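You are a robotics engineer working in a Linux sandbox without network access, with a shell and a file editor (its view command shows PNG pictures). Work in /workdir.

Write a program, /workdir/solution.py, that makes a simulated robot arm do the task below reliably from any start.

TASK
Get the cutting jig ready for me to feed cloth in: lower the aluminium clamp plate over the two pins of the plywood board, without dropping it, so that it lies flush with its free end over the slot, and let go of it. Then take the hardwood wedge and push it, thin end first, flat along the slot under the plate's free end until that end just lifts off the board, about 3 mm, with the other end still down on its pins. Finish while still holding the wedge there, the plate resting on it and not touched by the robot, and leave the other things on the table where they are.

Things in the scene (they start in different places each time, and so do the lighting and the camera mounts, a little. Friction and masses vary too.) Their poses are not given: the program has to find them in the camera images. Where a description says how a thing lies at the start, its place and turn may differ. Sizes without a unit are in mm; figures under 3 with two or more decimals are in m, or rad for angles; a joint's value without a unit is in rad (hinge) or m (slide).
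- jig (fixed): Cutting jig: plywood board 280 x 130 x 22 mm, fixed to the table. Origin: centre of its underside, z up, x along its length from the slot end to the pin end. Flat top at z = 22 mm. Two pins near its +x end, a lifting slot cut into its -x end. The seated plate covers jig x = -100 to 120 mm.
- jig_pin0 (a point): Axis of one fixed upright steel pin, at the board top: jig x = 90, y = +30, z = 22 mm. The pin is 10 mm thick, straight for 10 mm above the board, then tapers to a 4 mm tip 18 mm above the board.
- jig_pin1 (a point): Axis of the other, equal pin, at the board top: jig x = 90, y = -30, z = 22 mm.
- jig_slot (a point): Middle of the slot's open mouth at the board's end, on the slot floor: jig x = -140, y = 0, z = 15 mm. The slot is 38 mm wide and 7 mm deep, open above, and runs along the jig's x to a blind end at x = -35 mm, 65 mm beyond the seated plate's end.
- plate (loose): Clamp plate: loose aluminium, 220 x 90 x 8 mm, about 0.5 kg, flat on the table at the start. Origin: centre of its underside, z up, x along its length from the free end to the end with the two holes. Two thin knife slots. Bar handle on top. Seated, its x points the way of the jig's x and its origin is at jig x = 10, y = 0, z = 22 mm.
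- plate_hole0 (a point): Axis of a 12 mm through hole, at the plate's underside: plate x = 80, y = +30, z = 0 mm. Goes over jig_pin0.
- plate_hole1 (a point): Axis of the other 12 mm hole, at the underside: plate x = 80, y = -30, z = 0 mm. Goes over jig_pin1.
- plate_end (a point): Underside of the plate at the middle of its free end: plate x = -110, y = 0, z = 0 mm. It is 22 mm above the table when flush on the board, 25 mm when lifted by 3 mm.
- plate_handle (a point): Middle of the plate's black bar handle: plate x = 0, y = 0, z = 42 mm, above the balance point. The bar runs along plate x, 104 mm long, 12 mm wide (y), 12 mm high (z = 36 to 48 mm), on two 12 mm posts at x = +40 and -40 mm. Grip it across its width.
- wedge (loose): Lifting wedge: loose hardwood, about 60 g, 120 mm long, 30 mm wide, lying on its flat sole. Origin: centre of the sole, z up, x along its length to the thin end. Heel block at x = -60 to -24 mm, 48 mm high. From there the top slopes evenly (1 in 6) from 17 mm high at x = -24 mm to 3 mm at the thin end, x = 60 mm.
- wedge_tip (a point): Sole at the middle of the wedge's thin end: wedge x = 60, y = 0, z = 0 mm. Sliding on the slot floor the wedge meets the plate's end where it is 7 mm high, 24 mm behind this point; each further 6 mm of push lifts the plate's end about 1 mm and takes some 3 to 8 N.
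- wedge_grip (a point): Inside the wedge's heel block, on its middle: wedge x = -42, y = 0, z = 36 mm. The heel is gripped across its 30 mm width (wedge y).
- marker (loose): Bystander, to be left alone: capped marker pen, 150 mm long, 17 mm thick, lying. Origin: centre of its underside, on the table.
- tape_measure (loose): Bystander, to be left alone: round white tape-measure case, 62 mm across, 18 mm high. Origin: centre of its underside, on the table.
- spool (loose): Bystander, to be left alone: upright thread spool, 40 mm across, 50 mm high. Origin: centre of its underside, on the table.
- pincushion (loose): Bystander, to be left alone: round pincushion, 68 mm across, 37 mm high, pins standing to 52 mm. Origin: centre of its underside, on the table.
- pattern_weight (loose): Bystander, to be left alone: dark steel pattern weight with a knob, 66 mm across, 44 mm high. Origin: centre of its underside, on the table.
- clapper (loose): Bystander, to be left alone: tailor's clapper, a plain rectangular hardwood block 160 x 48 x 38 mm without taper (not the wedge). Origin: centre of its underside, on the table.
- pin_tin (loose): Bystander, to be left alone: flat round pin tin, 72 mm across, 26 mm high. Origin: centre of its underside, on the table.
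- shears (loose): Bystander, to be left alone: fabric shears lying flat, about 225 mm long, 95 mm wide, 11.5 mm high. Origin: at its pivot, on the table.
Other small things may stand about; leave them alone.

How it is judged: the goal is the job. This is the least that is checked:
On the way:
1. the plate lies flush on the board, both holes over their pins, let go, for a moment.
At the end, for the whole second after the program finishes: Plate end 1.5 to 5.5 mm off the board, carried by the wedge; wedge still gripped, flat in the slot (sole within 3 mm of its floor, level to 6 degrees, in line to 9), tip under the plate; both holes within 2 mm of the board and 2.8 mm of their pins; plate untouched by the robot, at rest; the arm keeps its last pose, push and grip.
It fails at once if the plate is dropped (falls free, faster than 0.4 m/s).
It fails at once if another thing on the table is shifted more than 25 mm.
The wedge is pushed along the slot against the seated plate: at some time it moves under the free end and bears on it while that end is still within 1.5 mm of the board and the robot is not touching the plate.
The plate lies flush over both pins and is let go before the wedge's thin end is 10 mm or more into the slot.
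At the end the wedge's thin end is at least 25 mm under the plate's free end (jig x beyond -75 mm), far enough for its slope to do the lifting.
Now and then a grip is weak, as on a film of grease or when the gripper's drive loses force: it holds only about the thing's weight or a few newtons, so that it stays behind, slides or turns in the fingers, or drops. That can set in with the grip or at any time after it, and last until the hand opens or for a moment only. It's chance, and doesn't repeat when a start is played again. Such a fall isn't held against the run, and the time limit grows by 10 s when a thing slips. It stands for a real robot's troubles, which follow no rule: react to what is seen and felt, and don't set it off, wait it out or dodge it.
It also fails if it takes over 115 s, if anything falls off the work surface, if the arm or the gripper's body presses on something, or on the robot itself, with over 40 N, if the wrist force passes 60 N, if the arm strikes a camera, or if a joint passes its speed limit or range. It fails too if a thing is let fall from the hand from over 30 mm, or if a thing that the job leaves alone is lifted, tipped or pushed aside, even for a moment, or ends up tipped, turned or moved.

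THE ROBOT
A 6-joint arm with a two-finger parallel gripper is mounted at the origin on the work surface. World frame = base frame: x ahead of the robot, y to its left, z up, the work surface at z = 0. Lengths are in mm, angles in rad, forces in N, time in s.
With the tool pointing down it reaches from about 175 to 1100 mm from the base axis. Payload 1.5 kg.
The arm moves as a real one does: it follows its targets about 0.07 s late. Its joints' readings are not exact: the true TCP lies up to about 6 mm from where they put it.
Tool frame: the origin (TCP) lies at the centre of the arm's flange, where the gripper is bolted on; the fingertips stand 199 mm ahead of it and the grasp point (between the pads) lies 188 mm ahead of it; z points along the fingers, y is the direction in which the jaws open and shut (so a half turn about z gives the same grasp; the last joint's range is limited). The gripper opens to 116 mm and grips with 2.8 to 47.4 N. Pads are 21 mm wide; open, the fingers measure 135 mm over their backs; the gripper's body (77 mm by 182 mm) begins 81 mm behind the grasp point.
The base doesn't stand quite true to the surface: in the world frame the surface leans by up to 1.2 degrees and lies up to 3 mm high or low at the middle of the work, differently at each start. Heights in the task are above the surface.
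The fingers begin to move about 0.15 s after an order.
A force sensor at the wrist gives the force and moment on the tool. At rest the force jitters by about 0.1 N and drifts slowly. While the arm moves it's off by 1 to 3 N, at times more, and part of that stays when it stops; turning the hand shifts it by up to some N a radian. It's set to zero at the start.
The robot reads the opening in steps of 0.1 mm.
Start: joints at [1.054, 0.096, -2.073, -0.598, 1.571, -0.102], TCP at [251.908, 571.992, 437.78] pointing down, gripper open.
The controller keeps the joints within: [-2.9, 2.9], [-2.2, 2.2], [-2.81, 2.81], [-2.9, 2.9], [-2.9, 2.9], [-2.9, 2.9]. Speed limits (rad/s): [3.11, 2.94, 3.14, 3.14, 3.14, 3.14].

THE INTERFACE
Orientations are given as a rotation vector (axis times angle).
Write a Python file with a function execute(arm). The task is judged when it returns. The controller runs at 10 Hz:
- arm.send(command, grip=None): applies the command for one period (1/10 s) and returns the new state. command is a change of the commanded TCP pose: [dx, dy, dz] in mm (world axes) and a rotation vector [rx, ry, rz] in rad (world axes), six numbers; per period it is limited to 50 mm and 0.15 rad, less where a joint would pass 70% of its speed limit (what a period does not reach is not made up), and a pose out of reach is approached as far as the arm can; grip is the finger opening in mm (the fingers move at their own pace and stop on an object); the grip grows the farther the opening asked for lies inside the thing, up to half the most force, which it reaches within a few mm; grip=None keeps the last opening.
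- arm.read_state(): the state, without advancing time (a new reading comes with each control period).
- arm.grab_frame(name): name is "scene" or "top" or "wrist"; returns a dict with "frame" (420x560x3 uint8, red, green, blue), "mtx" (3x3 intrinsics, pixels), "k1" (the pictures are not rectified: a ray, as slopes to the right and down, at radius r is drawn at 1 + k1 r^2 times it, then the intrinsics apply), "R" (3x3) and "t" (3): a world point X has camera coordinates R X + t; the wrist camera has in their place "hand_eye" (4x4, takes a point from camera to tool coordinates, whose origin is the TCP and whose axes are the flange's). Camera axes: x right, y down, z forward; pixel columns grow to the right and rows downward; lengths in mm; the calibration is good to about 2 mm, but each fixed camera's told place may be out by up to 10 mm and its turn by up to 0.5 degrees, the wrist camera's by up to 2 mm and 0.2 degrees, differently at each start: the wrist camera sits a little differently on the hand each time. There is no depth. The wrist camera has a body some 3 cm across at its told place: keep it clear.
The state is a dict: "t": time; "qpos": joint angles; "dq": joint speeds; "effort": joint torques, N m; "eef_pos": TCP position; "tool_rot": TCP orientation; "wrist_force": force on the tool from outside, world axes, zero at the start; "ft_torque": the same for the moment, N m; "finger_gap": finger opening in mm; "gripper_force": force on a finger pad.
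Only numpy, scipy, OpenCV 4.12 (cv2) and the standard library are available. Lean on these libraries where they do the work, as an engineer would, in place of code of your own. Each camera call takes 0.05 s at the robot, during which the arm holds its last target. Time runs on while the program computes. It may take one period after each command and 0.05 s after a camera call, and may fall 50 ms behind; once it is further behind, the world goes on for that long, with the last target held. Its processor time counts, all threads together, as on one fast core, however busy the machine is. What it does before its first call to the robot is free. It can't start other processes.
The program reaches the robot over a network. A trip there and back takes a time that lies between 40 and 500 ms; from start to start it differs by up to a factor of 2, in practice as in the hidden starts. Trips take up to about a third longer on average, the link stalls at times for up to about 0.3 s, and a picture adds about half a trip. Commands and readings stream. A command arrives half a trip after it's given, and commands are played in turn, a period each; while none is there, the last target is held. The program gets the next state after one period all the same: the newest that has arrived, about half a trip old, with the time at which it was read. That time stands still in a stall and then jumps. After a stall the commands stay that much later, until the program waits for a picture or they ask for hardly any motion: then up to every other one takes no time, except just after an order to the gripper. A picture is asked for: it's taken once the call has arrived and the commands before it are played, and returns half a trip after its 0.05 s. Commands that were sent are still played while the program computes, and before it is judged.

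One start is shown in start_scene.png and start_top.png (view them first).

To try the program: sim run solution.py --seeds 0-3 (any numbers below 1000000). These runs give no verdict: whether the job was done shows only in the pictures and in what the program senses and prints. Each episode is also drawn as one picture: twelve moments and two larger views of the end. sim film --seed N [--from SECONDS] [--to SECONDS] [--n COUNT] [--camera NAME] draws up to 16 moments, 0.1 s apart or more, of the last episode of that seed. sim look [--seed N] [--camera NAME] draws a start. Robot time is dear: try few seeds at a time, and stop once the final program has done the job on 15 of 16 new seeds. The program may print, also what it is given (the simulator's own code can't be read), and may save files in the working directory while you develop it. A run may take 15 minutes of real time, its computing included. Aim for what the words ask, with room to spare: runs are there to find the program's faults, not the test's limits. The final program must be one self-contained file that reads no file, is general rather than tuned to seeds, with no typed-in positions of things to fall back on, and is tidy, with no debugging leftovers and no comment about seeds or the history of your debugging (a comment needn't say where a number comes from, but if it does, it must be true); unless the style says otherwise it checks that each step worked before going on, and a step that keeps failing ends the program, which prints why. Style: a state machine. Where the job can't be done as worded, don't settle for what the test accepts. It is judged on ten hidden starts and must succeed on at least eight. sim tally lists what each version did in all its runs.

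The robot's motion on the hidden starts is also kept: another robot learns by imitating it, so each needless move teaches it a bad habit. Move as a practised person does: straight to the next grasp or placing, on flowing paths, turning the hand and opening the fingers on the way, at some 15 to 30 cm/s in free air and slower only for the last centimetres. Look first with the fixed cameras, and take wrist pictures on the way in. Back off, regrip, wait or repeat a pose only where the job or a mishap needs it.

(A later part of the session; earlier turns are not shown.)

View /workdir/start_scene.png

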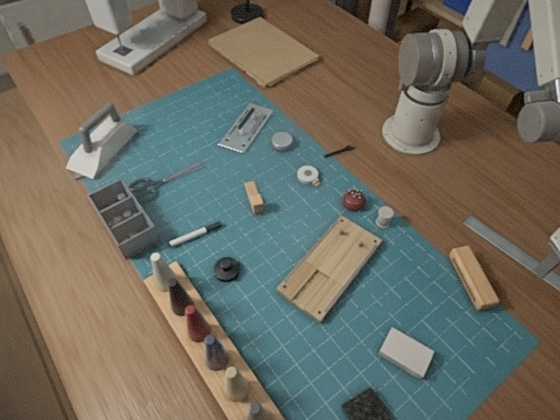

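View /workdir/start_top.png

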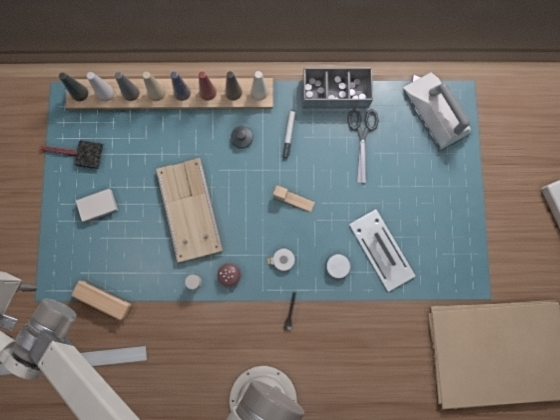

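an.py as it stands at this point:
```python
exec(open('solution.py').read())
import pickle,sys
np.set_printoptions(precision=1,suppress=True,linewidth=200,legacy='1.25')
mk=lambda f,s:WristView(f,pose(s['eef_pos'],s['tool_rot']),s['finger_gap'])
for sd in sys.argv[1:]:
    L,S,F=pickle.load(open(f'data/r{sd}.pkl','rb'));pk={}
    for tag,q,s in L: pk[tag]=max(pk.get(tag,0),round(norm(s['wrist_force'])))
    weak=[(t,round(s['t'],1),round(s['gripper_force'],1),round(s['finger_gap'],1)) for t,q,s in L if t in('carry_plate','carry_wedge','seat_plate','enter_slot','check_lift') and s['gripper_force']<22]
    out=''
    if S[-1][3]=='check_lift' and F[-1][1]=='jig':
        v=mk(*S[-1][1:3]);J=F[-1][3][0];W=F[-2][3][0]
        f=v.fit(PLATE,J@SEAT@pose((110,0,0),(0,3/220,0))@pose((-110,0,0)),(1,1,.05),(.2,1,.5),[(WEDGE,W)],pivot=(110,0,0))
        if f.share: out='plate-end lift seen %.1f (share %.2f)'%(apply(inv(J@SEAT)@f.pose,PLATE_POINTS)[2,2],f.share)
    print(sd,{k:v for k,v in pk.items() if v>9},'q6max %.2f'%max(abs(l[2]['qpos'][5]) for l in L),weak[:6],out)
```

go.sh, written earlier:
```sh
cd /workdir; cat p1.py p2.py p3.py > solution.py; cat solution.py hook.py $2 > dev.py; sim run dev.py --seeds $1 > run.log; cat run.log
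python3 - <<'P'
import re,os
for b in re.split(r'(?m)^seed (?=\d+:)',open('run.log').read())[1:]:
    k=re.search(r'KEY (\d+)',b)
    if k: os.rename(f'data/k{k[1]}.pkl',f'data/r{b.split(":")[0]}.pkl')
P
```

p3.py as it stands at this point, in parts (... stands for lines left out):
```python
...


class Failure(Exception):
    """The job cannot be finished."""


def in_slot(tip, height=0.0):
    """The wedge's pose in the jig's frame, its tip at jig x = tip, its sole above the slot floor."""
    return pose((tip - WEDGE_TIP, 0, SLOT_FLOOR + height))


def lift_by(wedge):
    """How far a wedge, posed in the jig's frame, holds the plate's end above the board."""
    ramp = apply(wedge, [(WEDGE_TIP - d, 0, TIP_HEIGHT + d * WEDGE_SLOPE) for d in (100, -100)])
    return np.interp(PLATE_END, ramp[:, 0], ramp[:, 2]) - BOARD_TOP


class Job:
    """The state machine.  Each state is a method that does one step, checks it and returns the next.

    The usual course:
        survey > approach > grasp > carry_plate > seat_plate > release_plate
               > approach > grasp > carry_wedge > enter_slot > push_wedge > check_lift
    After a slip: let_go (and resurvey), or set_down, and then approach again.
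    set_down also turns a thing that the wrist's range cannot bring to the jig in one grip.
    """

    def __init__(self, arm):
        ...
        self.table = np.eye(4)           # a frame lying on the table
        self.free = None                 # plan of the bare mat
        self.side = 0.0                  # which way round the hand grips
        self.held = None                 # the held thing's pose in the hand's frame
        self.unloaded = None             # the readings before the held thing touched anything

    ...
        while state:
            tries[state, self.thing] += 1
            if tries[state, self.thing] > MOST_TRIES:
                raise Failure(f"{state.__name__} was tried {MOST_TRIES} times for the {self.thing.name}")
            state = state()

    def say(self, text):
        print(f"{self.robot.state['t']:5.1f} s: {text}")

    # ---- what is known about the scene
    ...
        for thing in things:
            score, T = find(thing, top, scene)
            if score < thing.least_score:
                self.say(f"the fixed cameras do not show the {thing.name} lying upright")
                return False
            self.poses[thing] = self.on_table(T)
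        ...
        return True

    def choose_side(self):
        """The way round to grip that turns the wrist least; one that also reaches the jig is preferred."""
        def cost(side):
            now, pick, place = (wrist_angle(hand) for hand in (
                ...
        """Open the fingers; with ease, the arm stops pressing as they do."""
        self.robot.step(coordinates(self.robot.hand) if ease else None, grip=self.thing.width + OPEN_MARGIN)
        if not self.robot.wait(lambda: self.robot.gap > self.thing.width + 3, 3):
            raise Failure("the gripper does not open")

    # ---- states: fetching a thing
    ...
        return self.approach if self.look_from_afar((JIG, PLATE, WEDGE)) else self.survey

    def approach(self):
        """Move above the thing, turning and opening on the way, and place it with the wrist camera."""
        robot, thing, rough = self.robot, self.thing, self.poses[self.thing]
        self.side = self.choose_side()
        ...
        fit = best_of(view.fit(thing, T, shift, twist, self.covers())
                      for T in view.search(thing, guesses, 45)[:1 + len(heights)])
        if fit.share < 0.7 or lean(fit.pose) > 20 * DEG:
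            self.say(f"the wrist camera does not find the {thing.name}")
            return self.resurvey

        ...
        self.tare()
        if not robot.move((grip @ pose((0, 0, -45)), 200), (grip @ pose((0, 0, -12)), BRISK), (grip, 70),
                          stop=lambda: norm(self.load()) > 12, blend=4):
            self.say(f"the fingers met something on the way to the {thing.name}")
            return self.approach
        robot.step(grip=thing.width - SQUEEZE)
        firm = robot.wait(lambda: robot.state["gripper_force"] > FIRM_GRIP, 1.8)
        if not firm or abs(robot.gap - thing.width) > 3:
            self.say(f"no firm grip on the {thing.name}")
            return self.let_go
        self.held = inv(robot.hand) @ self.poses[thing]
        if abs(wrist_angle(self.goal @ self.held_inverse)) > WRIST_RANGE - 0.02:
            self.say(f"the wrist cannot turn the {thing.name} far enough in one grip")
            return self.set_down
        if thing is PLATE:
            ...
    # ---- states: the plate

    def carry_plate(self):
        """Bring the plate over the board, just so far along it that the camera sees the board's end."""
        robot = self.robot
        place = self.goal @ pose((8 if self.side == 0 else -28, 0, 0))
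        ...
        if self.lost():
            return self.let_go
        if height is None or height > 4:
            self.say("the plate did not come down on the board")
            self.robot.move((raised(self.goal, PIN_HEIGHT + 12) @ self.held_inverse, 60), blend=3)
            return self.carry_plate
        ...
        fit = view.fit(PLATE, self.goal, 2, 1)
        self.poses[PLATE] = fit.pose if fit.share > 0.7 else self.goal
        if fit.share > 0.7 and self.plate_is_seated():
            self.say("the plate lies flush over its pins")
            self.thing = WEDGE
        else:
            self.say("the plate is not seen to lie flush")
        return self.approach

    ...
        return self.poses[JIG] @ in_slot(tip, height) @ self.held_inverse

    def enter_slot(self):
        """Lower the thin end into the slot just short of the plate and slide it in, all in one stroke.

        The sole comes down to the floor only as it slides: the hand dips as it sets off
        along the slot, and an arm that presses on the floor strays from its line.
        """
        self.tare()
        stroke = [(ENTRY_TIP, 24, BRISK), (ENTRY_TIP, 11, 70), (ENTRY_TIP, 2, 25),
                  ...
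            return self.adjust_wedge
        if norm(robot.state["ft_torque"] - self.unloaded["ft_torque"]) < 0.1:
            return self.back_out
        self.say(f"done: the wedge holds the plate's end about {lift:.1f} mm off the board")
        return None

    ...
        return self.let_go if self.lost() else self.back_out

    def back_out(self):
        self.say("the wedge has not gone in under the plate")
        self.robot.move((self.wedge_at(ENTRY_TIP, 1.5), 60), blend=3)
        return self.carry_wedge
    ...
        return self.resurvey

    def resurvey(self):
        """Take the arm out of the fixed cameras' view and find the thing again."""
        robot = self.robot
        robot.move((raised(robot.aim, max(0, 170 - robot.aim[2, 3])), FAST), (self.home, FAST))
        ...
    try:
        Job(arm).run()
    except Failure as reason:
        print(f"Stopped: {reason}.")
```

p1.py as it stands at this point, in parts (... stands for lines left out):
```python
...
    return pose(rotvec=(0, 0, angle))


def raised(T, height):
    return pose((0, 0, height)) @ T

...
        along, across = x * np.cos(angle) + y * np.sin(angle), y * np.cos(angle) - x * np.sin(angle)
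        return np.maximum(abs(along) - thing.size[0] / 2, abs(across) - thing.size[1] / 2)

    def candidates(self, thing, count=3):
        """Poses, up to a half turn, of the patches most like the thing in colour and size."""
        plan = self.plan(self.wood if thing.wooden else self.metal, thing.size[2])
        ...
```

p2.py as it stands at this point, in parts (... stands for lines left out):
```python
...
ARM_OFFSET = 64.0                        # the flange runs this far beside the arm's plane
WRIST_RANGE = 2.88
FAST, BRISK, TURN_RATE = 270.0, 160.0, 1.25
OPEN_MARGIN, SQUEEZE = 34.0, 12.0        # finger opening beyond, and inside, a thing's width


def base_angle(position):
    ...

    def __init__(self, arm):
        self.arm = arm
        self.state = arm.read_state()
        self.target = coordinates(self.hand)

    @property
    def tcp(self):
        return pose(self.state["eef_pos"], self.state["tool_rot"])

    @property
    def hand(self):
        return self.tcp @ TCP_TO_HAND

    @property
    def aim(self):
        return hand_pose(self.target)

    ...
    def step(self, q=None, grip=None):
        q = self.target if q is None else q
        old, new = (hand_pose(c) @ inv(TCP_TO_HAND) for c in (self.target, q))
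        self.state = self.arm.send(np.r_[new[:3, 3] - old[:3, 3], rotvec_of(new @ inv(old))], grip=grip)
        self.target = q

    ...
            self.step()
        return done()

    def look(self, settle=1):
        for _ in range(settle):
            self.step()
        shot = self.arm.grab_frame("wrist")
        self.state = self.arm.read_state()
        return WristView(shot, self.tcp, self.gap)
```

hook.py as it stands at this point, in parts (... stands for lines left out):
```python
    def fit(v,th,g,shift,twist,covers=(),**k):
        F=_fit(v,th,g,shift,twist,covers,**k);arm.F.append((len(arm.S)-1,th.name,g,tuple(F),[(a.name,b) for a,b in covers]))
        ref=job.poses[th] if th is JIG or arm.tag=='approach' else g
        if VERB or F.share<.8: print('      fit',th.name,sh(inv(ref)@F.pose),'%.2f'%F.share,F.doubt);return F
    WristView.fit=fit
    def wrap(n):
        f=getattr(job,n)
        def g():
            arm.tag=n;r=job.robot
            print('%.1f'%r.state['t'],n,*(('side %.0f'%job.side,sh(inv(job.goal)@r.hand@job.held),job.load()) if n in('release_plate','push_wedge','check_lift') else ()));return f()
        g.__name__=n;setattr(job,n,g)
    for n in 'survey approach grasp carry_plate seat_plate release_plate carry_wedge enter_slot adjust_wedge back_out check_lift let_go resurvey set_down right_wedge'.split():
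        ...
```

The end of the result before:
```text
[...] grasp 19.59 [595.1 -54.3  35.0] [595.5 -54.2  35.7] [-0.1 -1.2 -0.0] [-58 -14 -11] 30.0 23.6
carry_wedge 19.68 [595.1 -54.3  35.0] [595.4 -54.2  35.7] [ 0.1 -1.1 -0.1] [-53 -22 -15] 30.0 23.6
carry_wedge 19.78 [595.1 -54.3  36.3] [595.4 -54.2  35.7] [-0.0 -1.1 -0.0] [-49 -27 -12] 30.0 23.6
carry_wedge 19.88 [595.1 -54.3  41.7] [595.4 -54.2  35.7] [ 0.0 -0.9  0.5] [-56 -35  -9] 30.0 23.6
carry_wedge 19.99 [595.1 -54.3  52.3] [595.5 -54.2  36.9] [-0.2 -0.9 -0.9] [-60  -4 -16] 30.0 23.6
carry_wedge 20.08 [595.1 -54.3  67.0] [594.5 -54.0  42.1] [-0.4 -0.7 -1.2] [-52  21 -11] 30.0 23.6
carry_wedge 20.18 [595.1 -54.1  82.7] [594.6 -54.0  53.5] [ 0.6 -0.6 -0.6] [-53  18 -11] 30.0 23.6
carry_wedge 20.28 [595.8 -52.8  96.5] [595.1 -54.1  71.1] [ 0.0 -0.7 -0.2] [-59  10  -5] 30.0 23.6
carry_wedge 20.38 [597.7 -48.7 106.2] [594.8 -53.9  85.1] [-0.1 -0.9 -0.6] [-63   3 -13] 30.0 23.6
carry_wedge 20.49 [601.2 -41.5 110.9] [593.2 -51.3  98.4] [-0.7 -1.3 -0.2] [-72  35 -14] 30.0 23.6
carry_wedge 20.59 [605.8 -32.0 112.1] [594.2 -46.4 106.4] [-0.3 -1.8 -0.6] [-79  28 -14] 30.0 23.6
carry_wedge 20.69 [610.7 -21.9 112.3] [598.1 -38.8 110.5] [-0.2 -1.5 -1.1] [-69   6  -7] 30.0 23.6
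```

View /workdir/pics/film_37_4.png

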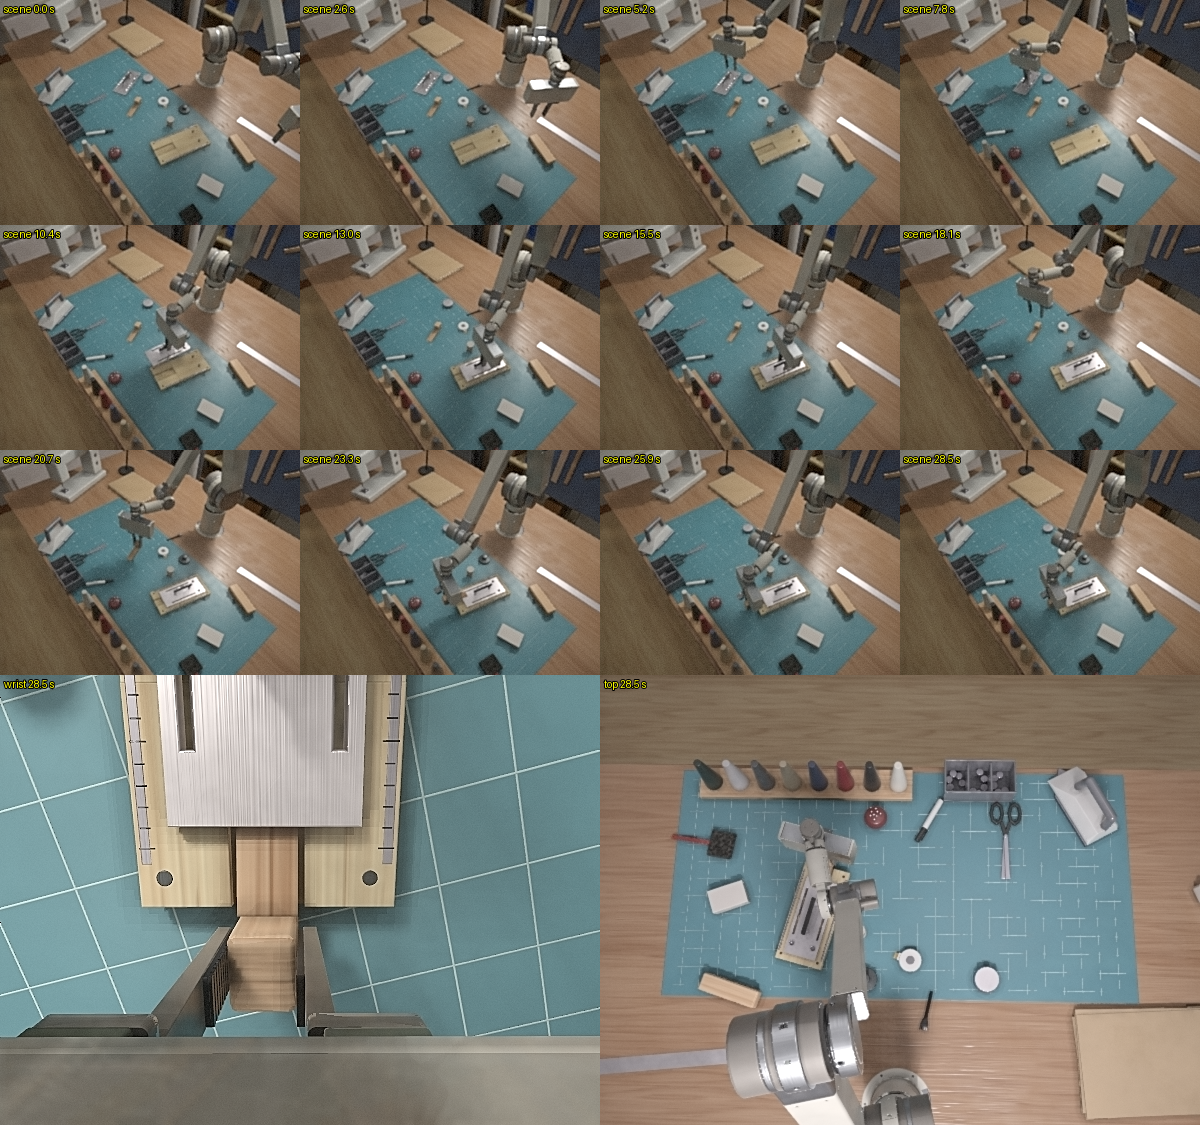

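```bash
cd /workdir; cat > p3.py <<'E'
# ---------------------------------------------------------------- the job

SEAT = pose((10, 0, BOARD_TOP))          # the seated plate in the jig's frame
PLATE_POINTS = [(80, 30, 0), (80, -30, 0), (-110, 0, 0)]     # both holes and the free end
PLATE_END = -99.0                        # jig x of the free end once the play on the pins is taken up
WEDGE_TIP, TIP_HEIGHT, WEDGE_SLOPE = 60.0, 3.0, 1 / 6
LIFT = 3.1

# Jig x of the wedge's tip: as it comes down into the slot, as it meets the plate, and at the end.
ENTRY_TIP = PLATE_END - 13
BEARING_TIP = PLATE_END + (BOARD_TOP - SLOT_FLOOR - TIP_HEIGHT) / WEDGE_SLOPE
FINAL_TIP = BEARING_TIP + LIFT / WEDGE_SLOPE

CARRY_HEIGHT = 76.0                      # of a carried thing's underside: clears the things about
LOOK_HEIGHT = 105.0                      # of the hand above its grip when the picture is taken
OPEN_MARGIN, SQUEEZE = 28.0, 12.0        # finger opening beyond, and inside, a thing's width
ARM_LAG = 0.6                            # how far the arm stops short of its target
FIRM_GRIP, TOUCH, OBSTACLE = 12.0, 2.5, 16.0
GOOD_MATCH, FAIR_MATCH = 0.8, 0.68
MOST_TRIES = 7


class Failure(Exception):
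    """The job cannot be finished."""


def in_slot(tip, height=0.0):
    """The wedge's pose in the jig's frame, its tip at jig x = tip, its sole above the slot floor."""
    return pose((tip - WEDGE_TIP, 0, SLOT_FLOOR + height))


def lift_by(wedge):
    """How far a wedge, posed in the jig's frame, holds the plate's end above the board."""
    ramp = apply(wedge, [(WEDGE_TIP - d, 0, TIP_HEIGHT + d * WEDGE_SLOPE) for d in (100, -100)])
    return np.interp(PLATE_END, ramp[:, 0], ramp[:, 2]) - BOARD_TOP


def best_of(fits):
    return max(fits, key=lambda fit: fit.share)


class Job:
    """The state machine.  Each state is a method that does one step, checks it and returns the next.

    The usual course:
        survey > approach > grasp > carry_plate > seat_plate > release_plate
               > approach > grasp > carry_wedge > enter_slot > check_lift
    A slip leads through let_go, resurvey or set_down back to approach.  set_down also turns
    a thing that the wrist's range cannot bring to the jig in one grip.
    """

    def __init__(self, arm):
        self.arm, self.robot = arm, Robot(arm)
        self.home = self.robot.aim
        self.thing = PLATE               # the thing being worked on
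        self.poses = {}                  # where each thing is thought to lie
        self.measured = set()            # the things that the wrist camera has placed
        self.table = np.eye(4)           # a frame lying on the table
        self.free = None                 # plan of where things may be set down
        self.side = 0.0                  # which way round the hand grips
        self.held = None                 # the held thing's pose in the hand's frame
        self.unloaded = None             # the readings before the hand or its load touched anything
        self.plate_felt = False          # whether the plate has borne on the wedge

    def run(self):
        tries = Counter()
        state = self.survey
        while state:
            tries[state, self.thing] += 1
            if tries[state, self.thing] > MOST_TRIES:
                raise Failure(f"{state.__name__} was tried {MOST_TRIES} times for the {self.thing.name}")
            state = state()

    def say(self, text):
        print(f"{self.robot.state['t']:5.1f} s: {text}")

    # ---- what is known

    @property
    def goal(self):
        return self.poses[JIG] @ (SEAT if self.thing is PLATE else in_slot(ENTRY_TIP))

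    @property
    def covers(self):
        """The resting things that may hide the one being worked on."""
        return [(PLATE, self.poses[PLATE])] if self.thing is WEDGE else []

    def hand_for(self, T):
        """The hand's pose that puts the held thing at T."""
        return T @ inv(self.held)

    def on_table(self, T, height=0.0):
        """The pose laid level at a height above the table, at the same place and heading."""
        local = inv(self.table) @ T
        return self.table @ pose((*local[:2, 3], height)) @ turn(heading(local))

    def near_jig(self, T):
        return outside(JIG, apply(inv(self.poses[JIG]), T[:3, 3])) < self.thing.size[0] / 2

    def plate_is_seated(self):
        error = abs(apply(inv(self.poses[JIG] @ SEAT) @ self.poses[PLATE], PLATE_POINTS) - PLATE_POINTS)
        return JIG in self.measured and (error < (5, 5, 3)).all()

    def tip_in_jig(self, wedge):
        return apply(inv(self.poses[JIG]) @ wedge, (WEDGE_TIP, 0, 0))

    def goal_in_range(self):
        return abs(wrist_angle(self.hand_for(self.goal))) < WRIST_RANGE

    def choose_side(self):
        """The way round to grip that turns the wrist least; one that also reaches the jig is preferred."""
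        def cost(side):
            grip = self.thing.hand_on(side)
            now, pick, place = map(wrist_angle, (self.robot.aim, self.poses[self.thing] @ grip, self.goal @ grip))
            limit = WRIST_RANGE - 0.03
            return abs(pick) > limit, abs(place) > limit, abs(pick - now) + abs(place - pick)
        return min((0.0, np.pi), key=cost)

    def free_place(self, now):
        """The pose on bare mat soonest reached from now, in which the thing can be gripped either way round."""
        thing, places = self.thing, []
        for angle in heading(now) + np.arange(-90, 91, 15) * DEG:
            in_the_way = cv2.filter2D(np.float32(~self.free), -1, np.float32(footprint(thing, angle) < thing.room))
            clear = PLAN_CELLS[in_the_way < 0.5]
            if len(clear):
                distances = norm(clear[:, :2] - now[:2, 3], axis=1)
                T = self.on_table(pose(clear[distances.argmin()]) @ turn(angle))
                if all(abs(wrist_angle(T @ thing.hand_on(side))) < WRIST_RANGE - 0.12 for side in (0, np.pi)):
                    swing = abs(wrist_angle(T @ thing.hand_on(self.side)) - wrist_angle(self.robot.aim))
                    places.append((distances.min() / FAST + swing / TURN_RATE, T))
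        if not places:
            raise Failure(f"there is no room to set the {thing.name} down")
        return min(places, key=lambda place: place[0])[1]

    # ---- what is seen

    def look_from_afar(self, things):
        top, scene = FixedView(self.arm.grab_frame("top")), FixedView(self.arm.grab_frame("scene"))
        self.free = top.plan(cv2.medianBlur(top.mat, 3), 0) > 0.3
        for thing in things:
            score, T = find(thing, top, scene)
            if score < thing.least_score:
                self.say(f"the fixed cameras do not show the {thing.name} lying upright")
                return False
            self.poses[thing] = self.on_table(T)
            if thing is not JIG:
                self.free |= top.plan(top.silhouette(thing, T), 0) > 0
        return True

    def look(self):
        """Take a wrist picture and measure the table in it; also tells whether that worked."""
        view = self.robot.look()
        table = view.table(self.table)
        if table is not None:
            self.table = table
        return view, table is not None

    def see_lying(self, view, level_known):
        """Fit the thing where it is thought to lie; failing that, at any heading nearby."""
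        thing, rough = self.thing, self.poses[self.thing]
        if thing in self.measured and self.near_jig(rough):      # it may lie on the board or against it
            rests = [(z, 0) for z in range(0, 33, 8)] + [(z, pitch) for z in (10, 22) for pitch in (-10, 10)]
            shift, twist = 6, (6, 6, 3)
        elif level_known:
            rests, shift, twist = [(0, 0)], (6, 6, 0.1), (0.05, 0.05, 3)
        else:
            rests, shift, twist = [(-4, 0), (4, 0)], 6, (0.6, 0.6, 3)

        def fit_among(angles, reach, count):
            guesses = [self.on_table(rough, z) @ turn(a * DEG) @ nod(pitch * DEG) for a in angles for z, pitch in rests]
            return best_of(view.fit(thing, T, shift, twist, self.covers)
                           for T in view.search(thing, guesses, reach, self.covers)[:count])

        fit = fit_among(range(-9, 10, 3), 45, len(rests) + 1)
        if fit.share < GOOD_MATCH:
            rests, shift, twist = rests[::2], 6, (6, 6, 3)
            fit = best_of([fit, fit_among(range(0, 360, 5), 90, 10)])
        if thing is PLATE:
            fit = best_of([fit, view.fit(thing, fit.pose @ turn(np.pi), shift, twist)])
        return fit

    def see_held(self, view):
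        """Update the held thing's pose in the hand.  Returns how far it has slid or swung (mm),
        which is infinite if it cannot be made out."""
        thing, expected = self.thing, view.hand @ self.held
        grip = pose(thing.grip)

        def fit_from(T, shift, pitch):
            return view.fit(thing, T, shift, (0.4, pitch, 1), self.covers, pivot=thing.grip)

        fit = fit_from(expected, (2, 3, 2), 2)
        if fit.share < GOOD_MATCH:
            slips = [raised(expected @ grip @ nod(pitch * DEG) @ inv(grip), -drop)
                     for drop in (0, 8, 16) for pitch in range(-16, 81 if thing is WEDGE else 17, 4)]
            other = best_of(fit_from(T, 3, 3) for T in view.search(thing, slips, 45)[:4])
            if other.share > fit.share + 0.1:
                fit = other
        if fit.share < 0.6:
            return np.inf
        slip = inv(expected @ grip) @ fit.pose @ grip
        slid = max(norm(slip[[0, 2], 3]), lean(slip) * thing.size[0] / 2)
        if thing is WEDGE and slid < 2.5:    # little of it shows, so its height is better known from the grasp
            fit = fit_from(expected, (1.5, 3, 0.3), 0.5)
        self.held = inv(view.hand) @ fit.pose
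        return slid

    def see_wedge_and_slot(self):
        """Update the grip and the jig's slot end from a wrist picture.  Returns as see_held does."""
        view, level_known = self.look()
        slid = self.see_held(view)
        mouth = pose((-JIG.size[0] / 2, 0, 0))
        if level_known:
            self.poses[JIG] = self.on_table(self.poses[JIG] @ mouth) @ inv(mouth)
        fit = view.fit(JIG, self.poses[JIG], (3, 3, 0.1 if level_known else 1), (0.05, 0.05, 0.2),
                       self.covers + [(WEDGE, view.hand @ self.held)], reach=8, pivot=mouth[:3, 3])
        if fit.share > 0.5:
            self.poses[JIG] = fit.pose
        return slid

    # ---- what is felt, and moves guided by it

    def tare(self):
        self.unloaded = self.robot.state

    def load(self, reading="wrist_force"):
        return np.subtract(self.robot.state[reading], self.unloaded[reading])

    def lost(self):
        return self.robot.gap < self.thing.width - 3

    def weak(self):
        return max(self.robot.pad_forces) < FIRM_GRIP

    def carry(self, *legs):
        """Lift the held thing straight up and take it through (pose, speed) legs.  False if the grip fails."""
        now = self.robot.aim @ self.held
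        climb = self.on_table(now, CARRY_HEIGHT)[2, 3] - now[2, 3]
        if climb > 25:
            legs = ((raised(now, climb), BRISK), *legs)
        return self.robot.move(*[(self.hand_for(T), speed) for T, speed in legs],
                               stop=lambda: self.lost() or self.weak())

    def lower(self, place, stages):
        """Lower the held thing onto a place through (height, speed) stages until it bears on it.
        Returns the height at which it met something, or None if it did not."""
        def height():
            return (inv(place) @ self.robot.hand @ self.held)[2, 3]

        def met():
            return self.lost() or norm(self.load()) > OBSTACLE or (height() < 1.5 and self.load()[2] > TOUCH)

        self.tare()
        legs = [(self.hand_for(place @ pose((0, 0, z))), speed) for z, speed in stages]
        if self.robot.move(*legs, blend=3, stop=met) and not self.robot.wait(met, 0.4):
            return None
        return height()

    def push(self, *legs):
        """Take the wedge through (pose in the jig, speed) legs.  Returns the state to go on with."""
        def blocked():
            bearing = self.tip_in_jig(self.robot.hand @ self.held)[0] > BEARING_TIP
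            self.plate_felt |= bearing and norm(self.load("ft_torque")) > 0.12
            return self.lost() or norm(self.load()) > OBSTACLE

        if self.robot.move(*[(self.hand_for(self.poses[JIG] @ T), speed) for T, speed in legs], blend=3, stop=blocked):
            return self.check_lift
        return self.let_go if self.lost() else self.back_out

    def open_hand(self, ease=False):
        """Open the fingers; with ease, the arm stops pressing down as they do."""
        robot = self.robot
        robot.step(coordinates(raised(robot.hand, ARM_LAG)) if ease else None, grip=self.thing.width + OPEN_MARGIN)
        if not robot.wait(lambda: robot.gap > self.thing.width + 3, 3):
            raise Failure("the gripper does not open")

    def after_slip(self):
        if self.lost():
            return self.let_go
        self.say(f"the {self.thing.name} is slipping in the fingers")
        return self.set_down

    # ---- states: fetching a thing

    def survey(self):
        return self.approach if self.look_from_afar((JIG, PLATE, WEDGE)) else self.survey

    def approach(self):
        """Move above the thing, turning and opening on the way, and place it with the wrist camera."""
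        robot, thing, rough = self.robot, self.thing, self.poses[self.thing]
        self.side = self.choose_side()
        above = self.on_table(rough, LOOK_HEIGHT) @ thing.hand_on(self.side)
        legs = [(above, FAST)]
        climb = above[2, 3] - 15 - robot.aim[2, 3]
        if climb > 0:
            legs.insert(0, (raised(robot.aim, climb), FAST))
        robot.move(*legs, grip=thing.width + OPEN_MARGIN)

        fit = self.see_lying(*self.look())
        if fit.share < FAIR_MATCH or lean(fit.pose) > 25 * DEG:
            self.say(f"the wrist camera does not find the {thing.name}")
            return self.resurvey
        if not self.measured:            # the first close look corrects the fixed cameras for all things
            error = pose(fit.pose[:3, 3] - rough[:3, 3])
            self.poses = {other: self.on_table(error @ T) for other, T in self.poses.items()}
        self.poses[thing] = fit.pose
        self.measured.add(thing)
        if thing is PLATE and self.plate_is_seated():
            self.thing = WEDGE
            return self.approach
        grip = fit.pose @ thing.hand_on(self.side)
        below = norm((grip - above)[:2, 3]) < 45 and abs(wrist_angle(grip) - wrist_angle(above)) < 0.3
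        return self.grasp if below and abs(wrist_angle(grip)) < WRIST_RANGE else self.approach

    def grasp(self):
        robot, thing = self.robot, self.thing
        grip = self.poses[thing] @ thing.hand_on(self.side)
        self.tare()
        if not robot.move((grip @ pose((0, 0, -50)), 200), (grip @ pose((0, 0, -12)), BRISK), (grip, 70),
                          stop=lambda: norm(self.load()) > OBSTACLE, blend=4):
            self.say(f"the fingers met something on the way to the {thing.name}")
            return self.approach
        robot.step(grip=thing.width - SQUEEZE)
        if not robot.wait(lambda: not self.weak(), 1.6) or abs(robot.gap - thing.width) > 3:
            self.say(f"no firm grip on the {thing.name}")
            self.open_hand()
            return self.approach
        self.held = inv(robot.hand) @ self.poses[thing]
        if not self.goal_in_range():
            self.say(f"the wrist cannot turn the {thing.name} far enough in one grip")
            return self.set_down
        if thing is PLATE:
            return self.carry_plate
        x, y, z = self.tip_in_jig(self.poses[WEDGE])
        return self.adjust_wedge if PLATE_END < x < 0 and abs(y) < 10 and z < BOARD_TOP else self.carry_wedge

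    # ---- states: the plate

    def carry_plate(self):
        """Bring the plate over the board, just so far along it that the camera sees the board's end."""
        place = self.goal @ pose((8 if self.side == 0 else -30, 0, 0))
        legs = [(self.on_table(place, BOARD_TOP + PIN_HEIGHT + 20), BRISK)]
        if norm((place - self.robot.aim)[:2, 3]) > 45:
            legs.insert(0, (self.on_table(place, CARRY_HEIGHT), FAST))
        if not self.carry(*legs):
            return self.after_slip()
        view, level_known = self.look()
        if self.lost() or self.see_held(view) > 25:
            return self.after_slip()

        covers = [(PLATE, view.hand @ self.held)]
        heights, shift, tilt = ([0], (6, 6, 0.4), 0.1) if level_known else (range(-8, 9, 4), 6, 0.5)
        guesses = [self.on_table(self.poses[JIG], z) @ turn(a * DEG) for a in range(-4, 5) for z in heights]
        fit = best_of(view.fit(JIG, T, shift, (tilt, tilt, 2), covers)
                      for T in view.search(JIG, guesses, 30, covers)[:3])
        if fit.share > FAIR_MATCH:
            self.poses[JIG] = fit.pose
        if fit.share < GOOD_MATCH or fit.doubt.max() > 1:
            self.say("the board's end does not show past the plate")
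            self.poses[JIG] = self.poses[JIG] @ pose((10 * np.cos(self.side), 0, 0))
            return self.carry_plate
        self.measured.add(JIG)
        return self.seat_plate if self.goal_in_range() else self.set_down

    def seat_plate(self):
        """Lower the plate, slowly onto the pins' tips and again onto the board, until that takes its weight."""
        height = self.lower(self.goal, [(PIN_HEIGHT + 9, 90), (PIN_HEIGHT - 4, 28), (3, 32), (0.5, 12), (-3, 2.5)])
        if self.lost():
            return self.let_go
        if height is None or height > 4:
            self.say("the plate did not come down on the board")
            self.robot.move((self.hand_for(raised(self.goal, PIN_HEIGHT + 20)), 60), blend=3, stop=self.lost)
            return self.let_go if self.lost() else self.carry_plate
        return self.release_plate

    def release_plate(self):
        self.open_hand(ease=True)
        fit = self.robot.look(settle=0).fit(PLATE, self.goal, 2, 1)
        self.poses[PLATE] = fit.pose if fit.share > FAIR_MATCH else self.goal
        if fit.share > FAIR_MATCH and self.plate_is_seated():
            self.say("the plate lies flush over its pins")
            self.thing = WEDGE
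        else:
            self.say("the plate is not seen to lie flush")
        return self.approach

    # ---- states: the wedge

    def carry_wedge(self):
        if not self.carry((self.on_table(self.poses[JIG] @ in_slot(PLATE_END + 14), CARRY_HEIGHT), FAST)):
            return self.after_slip()
        if self.see_wedge_and_slot() > 8 or self.lost() or self.weak():
            return self.after_slip()
        return self.enter_slot

    def enter_slot(self):
        """Lower the thin end into the slot just short of the plate and slide it in, all in one stroke.

        The sole comes down to the floor only as it slides: the hand dips as it sets off
        along the slot, and an arm that presses on the floor strays from its line.
        """
        self.tare()
        return self.push((in_slot(ENTRY_TIP, 24), BRISK), (in_slot(ENTRY_TIP, 11), 70), (in_slot(ENTRY_TIP, 2.2), 25),
                         (in_slot(PLATE_END, 1), 25), (in_slot(BEARING_TIP, -ARM_LAG), 40),
                         (in_slot(FINAL_TIP + ARM_LAG, -ARM_LAG), 25))

    def check_lift(self):
        """Work out the lift from where the wedge is seen to lie in the jig."""
        if self.see_wedge_and_slot() > 5 or self.lost() or self.robot.state["gripper_force"] < FIRM_GRIP:
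            return self.let_go
        wedge = inv(self.poses[JIG]) @ self.robot.hand @ self.held
        lift = lift_by(wedge)
        if not -0.9 < lift - LIFT < 1.3 or lean(wedge) > 3 * DEG or wedge[2, 3] > SLOT_FLOOR + 2:
            self.say(f"the wedge, which lifts the plate {lift:.1f} mm, needs adjusting")
            return self.adjust_wedge
        if not self.plate_felt:
            return self.back_out
        self.say(f"done: the wedge holds the plate's end about {lift:.1f} mm off the board")
        return None

    # ---- states: putting things right

    def adjust_wedge(self):
        shortfall = self.tip_in_jig(self.robot.aim @ self.held) - self.tip_in_jig(self.robot.hand @ self.held)
        return self.push((in_slot(FINAL_TIP + np.clip(shortfall[0], ARM_LAG, 4), -ARM_LAG / 2), 22))

    def back_out(self):
        self.say("the wedge has not gone in under the plate")
        self.robot.move((self.hand_for(raised(self.goal, 1.5)), 60), blend=3)
        return self.carry_wedge

    def let_go(self):
        """Open the hand after a slip and look for the thing where it was last held firmly."""
        self.say(f"the {self.thing.name} has slipped")
        self.poses[self.thing] = self.robot.last_hold @ self.held
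        self.open_hand()
        return self.approach

    def resurvey(self):
        """Take the arm out of the fixed cameras' view and find the thing again."""
        robot = self.robot
        robot.move((raised(robot.aim, max(0, 170 - robot.aim[2, 3])), FAST), (self.home, FAST))
        return self.approach if self.look_from_afar([self.thing]) else self.resurvey

    def set_down(self):
        """Put the held thing level on bare mat, to grip it afresh."""
        robot, thing = self.robot, self.thing
        place = self.free_place(robot.aim @ inv(thing.hand_on(self.side)))
        legs = [(self.on_table(place, CARRY_HEIGHT) @ thing.hand_on(self.side), FAST)]
        legs.insert(0, (raised(robot.aim, max(0, legs[0][0][2, 3] - robot.aim[2, 3])), BRISK))
        if not robot.move(*legs, stop=self.lost):
            return self.let_go
        view, _ = self.look()
        if self.lost():
            return self.let_go
        seen = np.isfinite(self.see_held(view))

        # The hand leans to undo a swing; what it cannot undo, the table pushes back.
        swing = rotvec_of(thing.hand_on(self.side) @ self.held)[1]
        excess = swing - np.clip(swing, -35 * DEG, 35 * DEG)
        self.held = self.held @ pose(thing.grip) @ nod(-excess) @ inv(pose(thing.grip))
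        place = self.on_table(place)
        brisk_to = 12 if seen and excess == 0 else 60
        self.lower(place, [(60, BRISK), (brisk_to, 100), (2.5, 30), (-8, 5)])
        self.open_hand(ease=True)
        self.poses[thing] = place
        return self.approach


def execute(arm):
    try:
        Job(arm).run()
    except Failure as reason:
        print(f"Stopped: {reason}.")
E
python3 - <<'E'
s=open('p1.py').read()
s=s.replace('''def raised(''','''def nod(angle):
    return pose(rotvec=(0, angle, 0))


def raised(''')
a=s.index("\n\ndef plan_cells");b=s.index("\n\ndef outside")
s=s[:a]+"PLAN_CELLS = np.dstack([PLAN_CORNER + CELL * np.indices(PLAN_SIZE).T, np.zeros(PLAN_SIZE[::-1])])\n"+s[b:]
s=s.replace('''    def candidates(''','''    def silhouette(self, thing, T):
        """A mask of the thing in the picture, with a margin."""
        mask = np.zeros(self.grey.shape, np.float32)
        for solid in thing.solids:
            cv2.fillConvexPoly(mask, cv2.convexHull(np.int32(self.project(apply(T, solid.points)) + 0.5)), 1)
        return cv2.dilate(mask, np.ones((7, 7)))

    def candidates(''')
open('p1.py','w').write(s)
s=open('p2.py').read()
s=s.replace("OPEN_MARGIN, SQUEEZE = 34.0, 12.0        # finger opening beyond, and inside, a thing's width\n","")
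s=s.replace('''        self.state = arm.read_state()
        self.target = coordinates(self.hand)
''','''        self.state = arm.read_state()
        self.target = coordinates(self.hand)
        self.pad_forces = deque([0.0], maxlen=3)
        self.last_hold = self.hand       # where the pads last pressed on something

    def note(self, state):
        fresh = state["t"] > self.state["t"]
        self.state = state
        if fresh:
            self.pad_forces.append(state["gripper_force"])
        if state["gripper_force"] > 0 and self.gap > 8:
            self.last_hold = self.hand
''')
s=s.replace("self.state = self.arm.send(np.r_[new[:3, 3] - old[:3, 3], rotvec_of(new @ inv(old))], grip=grip)","self.note(self.arm.send(np.r_[new[:3, 3] - old[:3, 3], rotvec_of(new @ inv(old))], grip=grip))")
s=s.replace("self.state = self.arm.read_state()","self.note(self.arm.read_state())").replace("def look(self, settle=1):\n","def look(self, settle=2):\n        \"\"\"Take a wrist picture, once the arm has had some periods to catch up with its target.\"\"\"\n")
open('p2.py','w').write(s)
s=open('p1.py').read().replace("Counter, namedtuple","Counter, deque, namedtuple");open('p1.py','w').write(s)
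s=open('hook.py').read().replace("VERB=1","VERB=0")
s=s.replace("if VERB or F.share<.8:","if VERB or (th is not JIG and arm.tag not in('approach','release_plate')):")
s=s.replace("            print('%.1f'%r","            if n in 'survey grasp carry_plate seat_plate carry_wedge enter_slot'.split(): return f()\n            print('%.1f'%r");open('hook.py','w').write(s)
s=open('an.py').read()
s=s.replace("    print(sd,","""    E=[l[2] for l in L if l[0]=='enter_slot']
    if E:
        H=lambda s:(pose(s['eef_pos'],s['tool_rot'])@TCP_TO_HAND)[:3,3];d=np.array([norm((H(s)-H(S[-1][2]))[:2]) for s in E]);j=norm(np.diff([s['ft_torque'] for s in E],axis=0),axis=1)*(d[1:]<32);k=j.argmax();out+=' onset %.0f-%.0f mm before end'%(d[k+1],d[k])
    sh={}
    for j,th,g,ft,c in F: sh[j,th]=max(sh.get((j,th),0),ft[1])
    out+=' shares '+' '.join('%s%.2f'%(k[1][0],x) for k,x in sh.items())
    print(sd,""");open('an.py','w').write(s)
E
bash go.sh 8-15 | grep -v -E 'KEY|printed|drawn|approach$'; python3 an.py 8 9 10 11 12 13 14 15
```

```text
seed 8: stopped at 6.24 s: the program stopped with an error, or used up its computing time (6.24 s, 0.42 s of it while the program computed)
  peaks (forces smoothed over 0.04 s; joint_speed as a share of its limit): {'wrist_N': 2.05, 'joint_speed': 0.21}
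    Traceback (most recent call last):
      File "/workdir/dev.py", line 1075, in execute
        job.run();print('END',sh(inv(job.poses[JIG]@in_slot(FINAL_TIP))@job.robot.hand@job.held),job.load())
        ~~~~~~~^^
      File "/workdir/dev.py", line 642, in run
        state = state()
      File "/workdir/dev.py", line 1070, in g
        print('%.1f'%r.state['t'],n,*(('side %.0f'%job.side,sh(inv(job.goal)@r.hand@job.held),job.load()) if n in('release_plate','push_wedge','check_lift') else ()));return f()
                                                                                                                                                                              ~^^
      File "/workdir/dev.py", line 744, in see_lying
        fit = fit_among(range(-9, 10, 3), 45, len(rests) + 1)
      File "/workdir/dev.py", line 741, in fit_among
        return best_of(view.fit(thing, T, shift, twist, self.covers)
      File "/workdir/dev.py", line 609, in best_of
        return max(fits, key=lambda fit: fit.share)
      File "/workdir/dev.py", line 609, in <lambda>
        return max(fits, key=lambda fit: fit.share)
                                         ^^^^^^^^^
    AttributeError: 'NoneType' object has no attribute 'share'
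seed 9: stopped at 6.37 s: the program stopped with an error, or used up its computing time (6.37 s, 0.38 s of it while the program computed)
  peaks (forces smoothed over 0.04 s; joint_speed as a share of its limit): {'wrist_N': 1.02, 'joint_speed': 0.22}
    Traceback (most recent call last):
      File "/workdir/dev.py", line 1075, in execute
        job.run();print('END',sh(inv(job.poses[JIG]@in_slot(FINAL_TIP))@job.robot.hand@job.held),job.load())
        ~~~~~~~^^
      File "/workdir/dev.py", line 642, in run
        state = state()
      File "/workdir/dev.py", line 1070, in g
        print('%.1f'%r.state['t'],n,*(('side %.0f'%job.side,sh(inv(job.goal)@r.hand@job.held),job.load()) if n in('release_plate','push_wedge','check_lift') else ()));return f()
                                                                                                                                                                              ~^^
      File "/workdir/dev.py", line 744, in see_lying
        fit = fit_among(range(-9, 10, 3), 45, len(rests) + 1)
      File "/workdir/dev.py", line 741, in fit_among
        return best_of(view.fit(thing, T, shift, twist, self.covers)
      File "/workdir/dev.py", line 609, in best_of
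        return max(fits, key=lambda fit: fit.share)
      File "/workdir/dev.py", line 609, in <lambda>
        return max(fits, key=lambda fit: fit.share)
                                         ^^^^^^^^^
    AttributeError: 'NoneType' object has no attribute 'share'
seed 10: stopped at 5.96 s: the program stopped with an error, or used up its computing time (5.96 s, 0.44 s of it while the program computed)
  peaks (forces smoothed over 0.04 s; joint_speed as a share of its limit): {'wrist_N': 1.89, 'joint_speed': 0.2}
    Traceback (most recent call last):
      File "/workdir/dev.py", line 1075, in execute
        job.run();print('END',sh(inv(job.poses[JIG]@in_slot(FINAL_TIP))@job.robot.hand@job.held),job.load())
        ~~~~~~~^^
      File "/workdir/dev.py", line 642, in run
        state = state()
      File "/workdir/dev.py", line 1070, in g
        print('%.1f'%r.state['t'],n,*(('side %.0f'%job.side,sh(inv(job.goal)@r.hand@job.held),job.load()) if n in('release_plate','push_wedge','check_lift') else ()));return f()
                                                                                                                                                                              ~^^
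      File "/workdir/dev.py", line 744, in see_lying
        fit = fit_among(range(-9, 10, 3), 45, len(rests) + 1)
      File "/workdir/dev.py", line 741, in fit_among
        return best_of(view.fit(thing, T, shift, twist, self.covers)
      File "/workdir/dev.py", line 609, in best_of
        return max(fits, key=lambda fit: fit.share)
      File "/workdir/dev.py", line 609, in <lambda>
        return max(fits, key=lambda fit: fit.share)
                                         ^^^^^^^^^
    AttributeError: 'NoneType' object has no attribute 'share'
seed 11: stopped at 5.78 s: the program stopped with an error, or used up its computing time (5.78 s, 0.42 s of it while the program computed)
  peaks (forces smoothed over 0.04 s; joint_speed as a share of its limit): {'wrist_N': 2.1, 'joint_speed': 0.24}
    Traceback (most recent call last):
      File "/workdir/dev.py", line 1075, in execute
        job.run();print('END',sh(inv(job.poses[JIG]@in_slot(FINAL_TIP))@job.robot.hand@job.held),job.load())
        ~~~~~~~^^
      File "/workdir/dev.py", line 642, in run
        state = state()
      File "/workdir/dev.py", line 1070, in g
        print('%.1f'%r.state['t'],n,*(('side %.0f'%job.side,sh(inv(job.goal)@r.hand@job.held),job.load()) if n in('release_plate','push_wedge','check_lift') else ()));return f()
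                                                                                                                                                                              ~^^
      File "/workdir/dev.py", line 744, in see_lying
        fit = fit_among(range(-9, 10, 3), 45, len(rests) + 1)
      File "/workdir/dev.py", line 741, in fit_among
        return best_of(view.fit(thing, T, shift, twist, self.covers)
      File "/workdir/dev.py", line 609, in best_of
        return max(fits, key=lambda fit: fit.share)
      File "/workdir/dev.py", line 609, in <lambda>
        return max(fits, key=lambda fit: fit.share)
                                         ^^^^^^^^^
    AttributeError: 'NoneType' object has no attribute 'share'
seed 12: stopped at 5.69 s: the program stopped with an error, or used up its computing time (5.69 s, 0.38 s of it while the program computed)
  peaks (forces smoothed over 0.04 s; joint_speed as a share of its limit): {'wrist_N': 2.14, 'joint_speed': 0.29}
    Traceback (most recent call last):
      File "/workdir/dev.py", line 1075, in execute
        job.run();print('END',sh(inv(job.poses[JIG]@in_slot(FINAL_TIP))@job.robot.hand@job.held),job.load())
        ~~~~~~~^^
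      File "/workdir/dev.py", line 642, in run
        state = state()
      File "/workdir/dev.py", line 1070, in g
        print('%.1f'%r.state['t'],n,*(('side %.0f'%job.side,sh(inv(job.goal)@r.hand@job.held),job.load()) if n in('release_plate','push_wedge','check_lift') else ()));return f()
                                                                                                                                                                              ~^^
      File "/workdir/dev.py", line 744, in see_lying
        fit = fit_among(range(-9, 10, 3), 45, len(rests) + 1)
      File "/workdir/dev.py", line 741, in fit_among
        return best_of(view.fit(thing, T, shift, twist, self.covers)
      File "/workdir/dev.py", line 609, in best_of
        return max(fits, key=lambda fit: fit.share)
      File "/workdir/dev.py", line 609, in <lambda>
        return max(fits, key=lambda fit: fit.share)
                                         ^^^^^^^^^
    AttributeError: 'NoneType' object has no attribute 'share'
seed 13: stopped at 6.30 s: the program stopped with an error, or used up its computing time (6.3 s, 0.41 s of it while the program computed)
  peaks (forces smoothed over 0.04 s; joint_speed as a share of its limit): {'wrist_N': 1.01, 'joint_speed': 0.23}
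    Traceback (most recent call last):
      File "/workdir/dev.py", line 1075, in execute
        job.run();print('END',sh(inv(job.poses[JIG]@in_slot(FINAL_TIP))@job.robot.hand@job.held),job.load())
        ~~~~~~~^^
      File "/workdir/dev.py", line 642, in run
        state = state()
      File "/workdir/dev.py", line 1070, in g
        print('%.1f'%r.state['t'],n,*(('side %.0f'%job.side,sh(inv(job.goal)@r.hand@job.held),job.load()) if n in('release_plate','push_wedge','check_lift') else ()));return f()
                                                                                                                                                                              ~^^
      File "/workdir/dev.py", line 744, in see_lying
        fit = fit_among(range(-9, 10, 3), 45, len(rests) + 1)
      File "/workdir/dev.py", line 741, in fit_among
        return best_of(view.fit(thing, T, shift, twist, self.covers)
      File "/workdir/dev.py", line 609, in best_of
        return max(fits, key=lambda fit: fit.share)
      File "/workdir/dev.py", line 609, in <lambda>
        return max(fits, key=lambda fit: fit.share)
                                         ^^^^^^^^^
    AttributeError: 'NoneType' object has no attribute 'share'
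seed 14: stopped at 5.92 s: the program stopped with an error, or used up its computing time (5.92 s, 0.38 s of it while the program computed)
  peaks (forces smoothed over 0.04 s; joint_speed as a share of its limit): {'wrist_N': 1.17, 'joint_speed': 0.25}
    Traceback (most recent call last):
      File "/workdir/dev.py", line 1075, in execute
        job.run();print('END',sh(inv(job.poses[JIG]@in_slot(FINAL_TIP))@job.robot.hand@job.held),job.load())
        ~~~~~~~^^
      File "/workdir/dev.py", line 642, in run
        state = state()
      File "/workdir/dev.py", line 1070, in g
        print('%.1f'%r.state['t'],n,*(('side %.0f'%job.side,sh(inv(job.goal)@r.hand@job.held),job.load()) if n in('release_plate','push_wedge','check_lift') else ()));return f()
                                                                                                                                                                              ~^^
      File "/workdir/dev.py", line 744, in see_lying
        fit = fit_among(range(-9, 10, 3), 45, len(rests) + 1)
      File "/workdir/dev.py", line 741, in fit_among
        return best_of(view.fit(thing, T, shift, twist, self.covers)
      File "/workdir/dev.py", line 609, in best_of
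        return max(fits, key=lambda fit: fit.share)
      File "/workdir/dev.py", line 609, in <lambda>
        return max(fits, key=lambda fit: fit.share)
                                         ^^^^^^^^^
    AttributeError: 'NoneType' object has no attribute 'share'
seed 15: stopped at 6.05 s: the program stopped with an error, or used up its computing time (6.05 s, 0.38 s of it while the program computed)
  peaks (forces smoothed over 0.04 s; joint_speed as a share of its limit): {'wrist_N': 1.15, 'joint_speed': 0.22}
    Traceback (most recent call last):
      File "/workdir/dev.py", line 1075, in execute
        job.run();print('END',sh(inv(job.poses[JIG]@in_slot(FINAL_TIP))@job.robot.hand@job.held),job.load())
        ~~~~~~~^^
      File "/workdir/dev.py", line 642, in run
        state = state()
      File "/workdir/dev.py", line 1070, in g
        print('%.1f'%r.state['t'],n,*(('side %.0f'%job.side,sh(inv(job.goal)@r.hand@job.held),job.load()) if n in('release_plate','push_wedge','check_lift') else ()));return f()
                                                                                                                                                                              ~^^
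      File "/workdir/dev.py", line 744, in see_lying
        fit = fit_among(range(-9, 10, 3), 45, len(rests) + 1)
      File "/workdir/dev.py", line 741, in fit_among
        return best_of(view.fit(thing, T, shift, twist, self.covers)
      File "/workdir/dev.py", line 609, in best_of
        return max(fits, key=lambda fit: fit.share)
      File "/workdir/dev.py", line 609, in <lambda>
        return max(fits, key=lambda fit: fit.share)
                                         ^^^^^^^^^
    AttributeError: 'NoneType' object has no attribute 'share'
8 run
8 {} q6max 0.49 []  shares p0.97
9 {} q6max 0.48 []  shares p0.97
10 {} q6max 1.44 []  shares p0.97
11 {} q6max 1.23 []  shares p0.95
12 {} q6max 2.60 []  shares p0.98
13 {} q6max 0.73 []  shares p0.98
14 {} q6max 1.85 []  shares p0.97
15 {} q6max 0.94 []  shares p0.93
```

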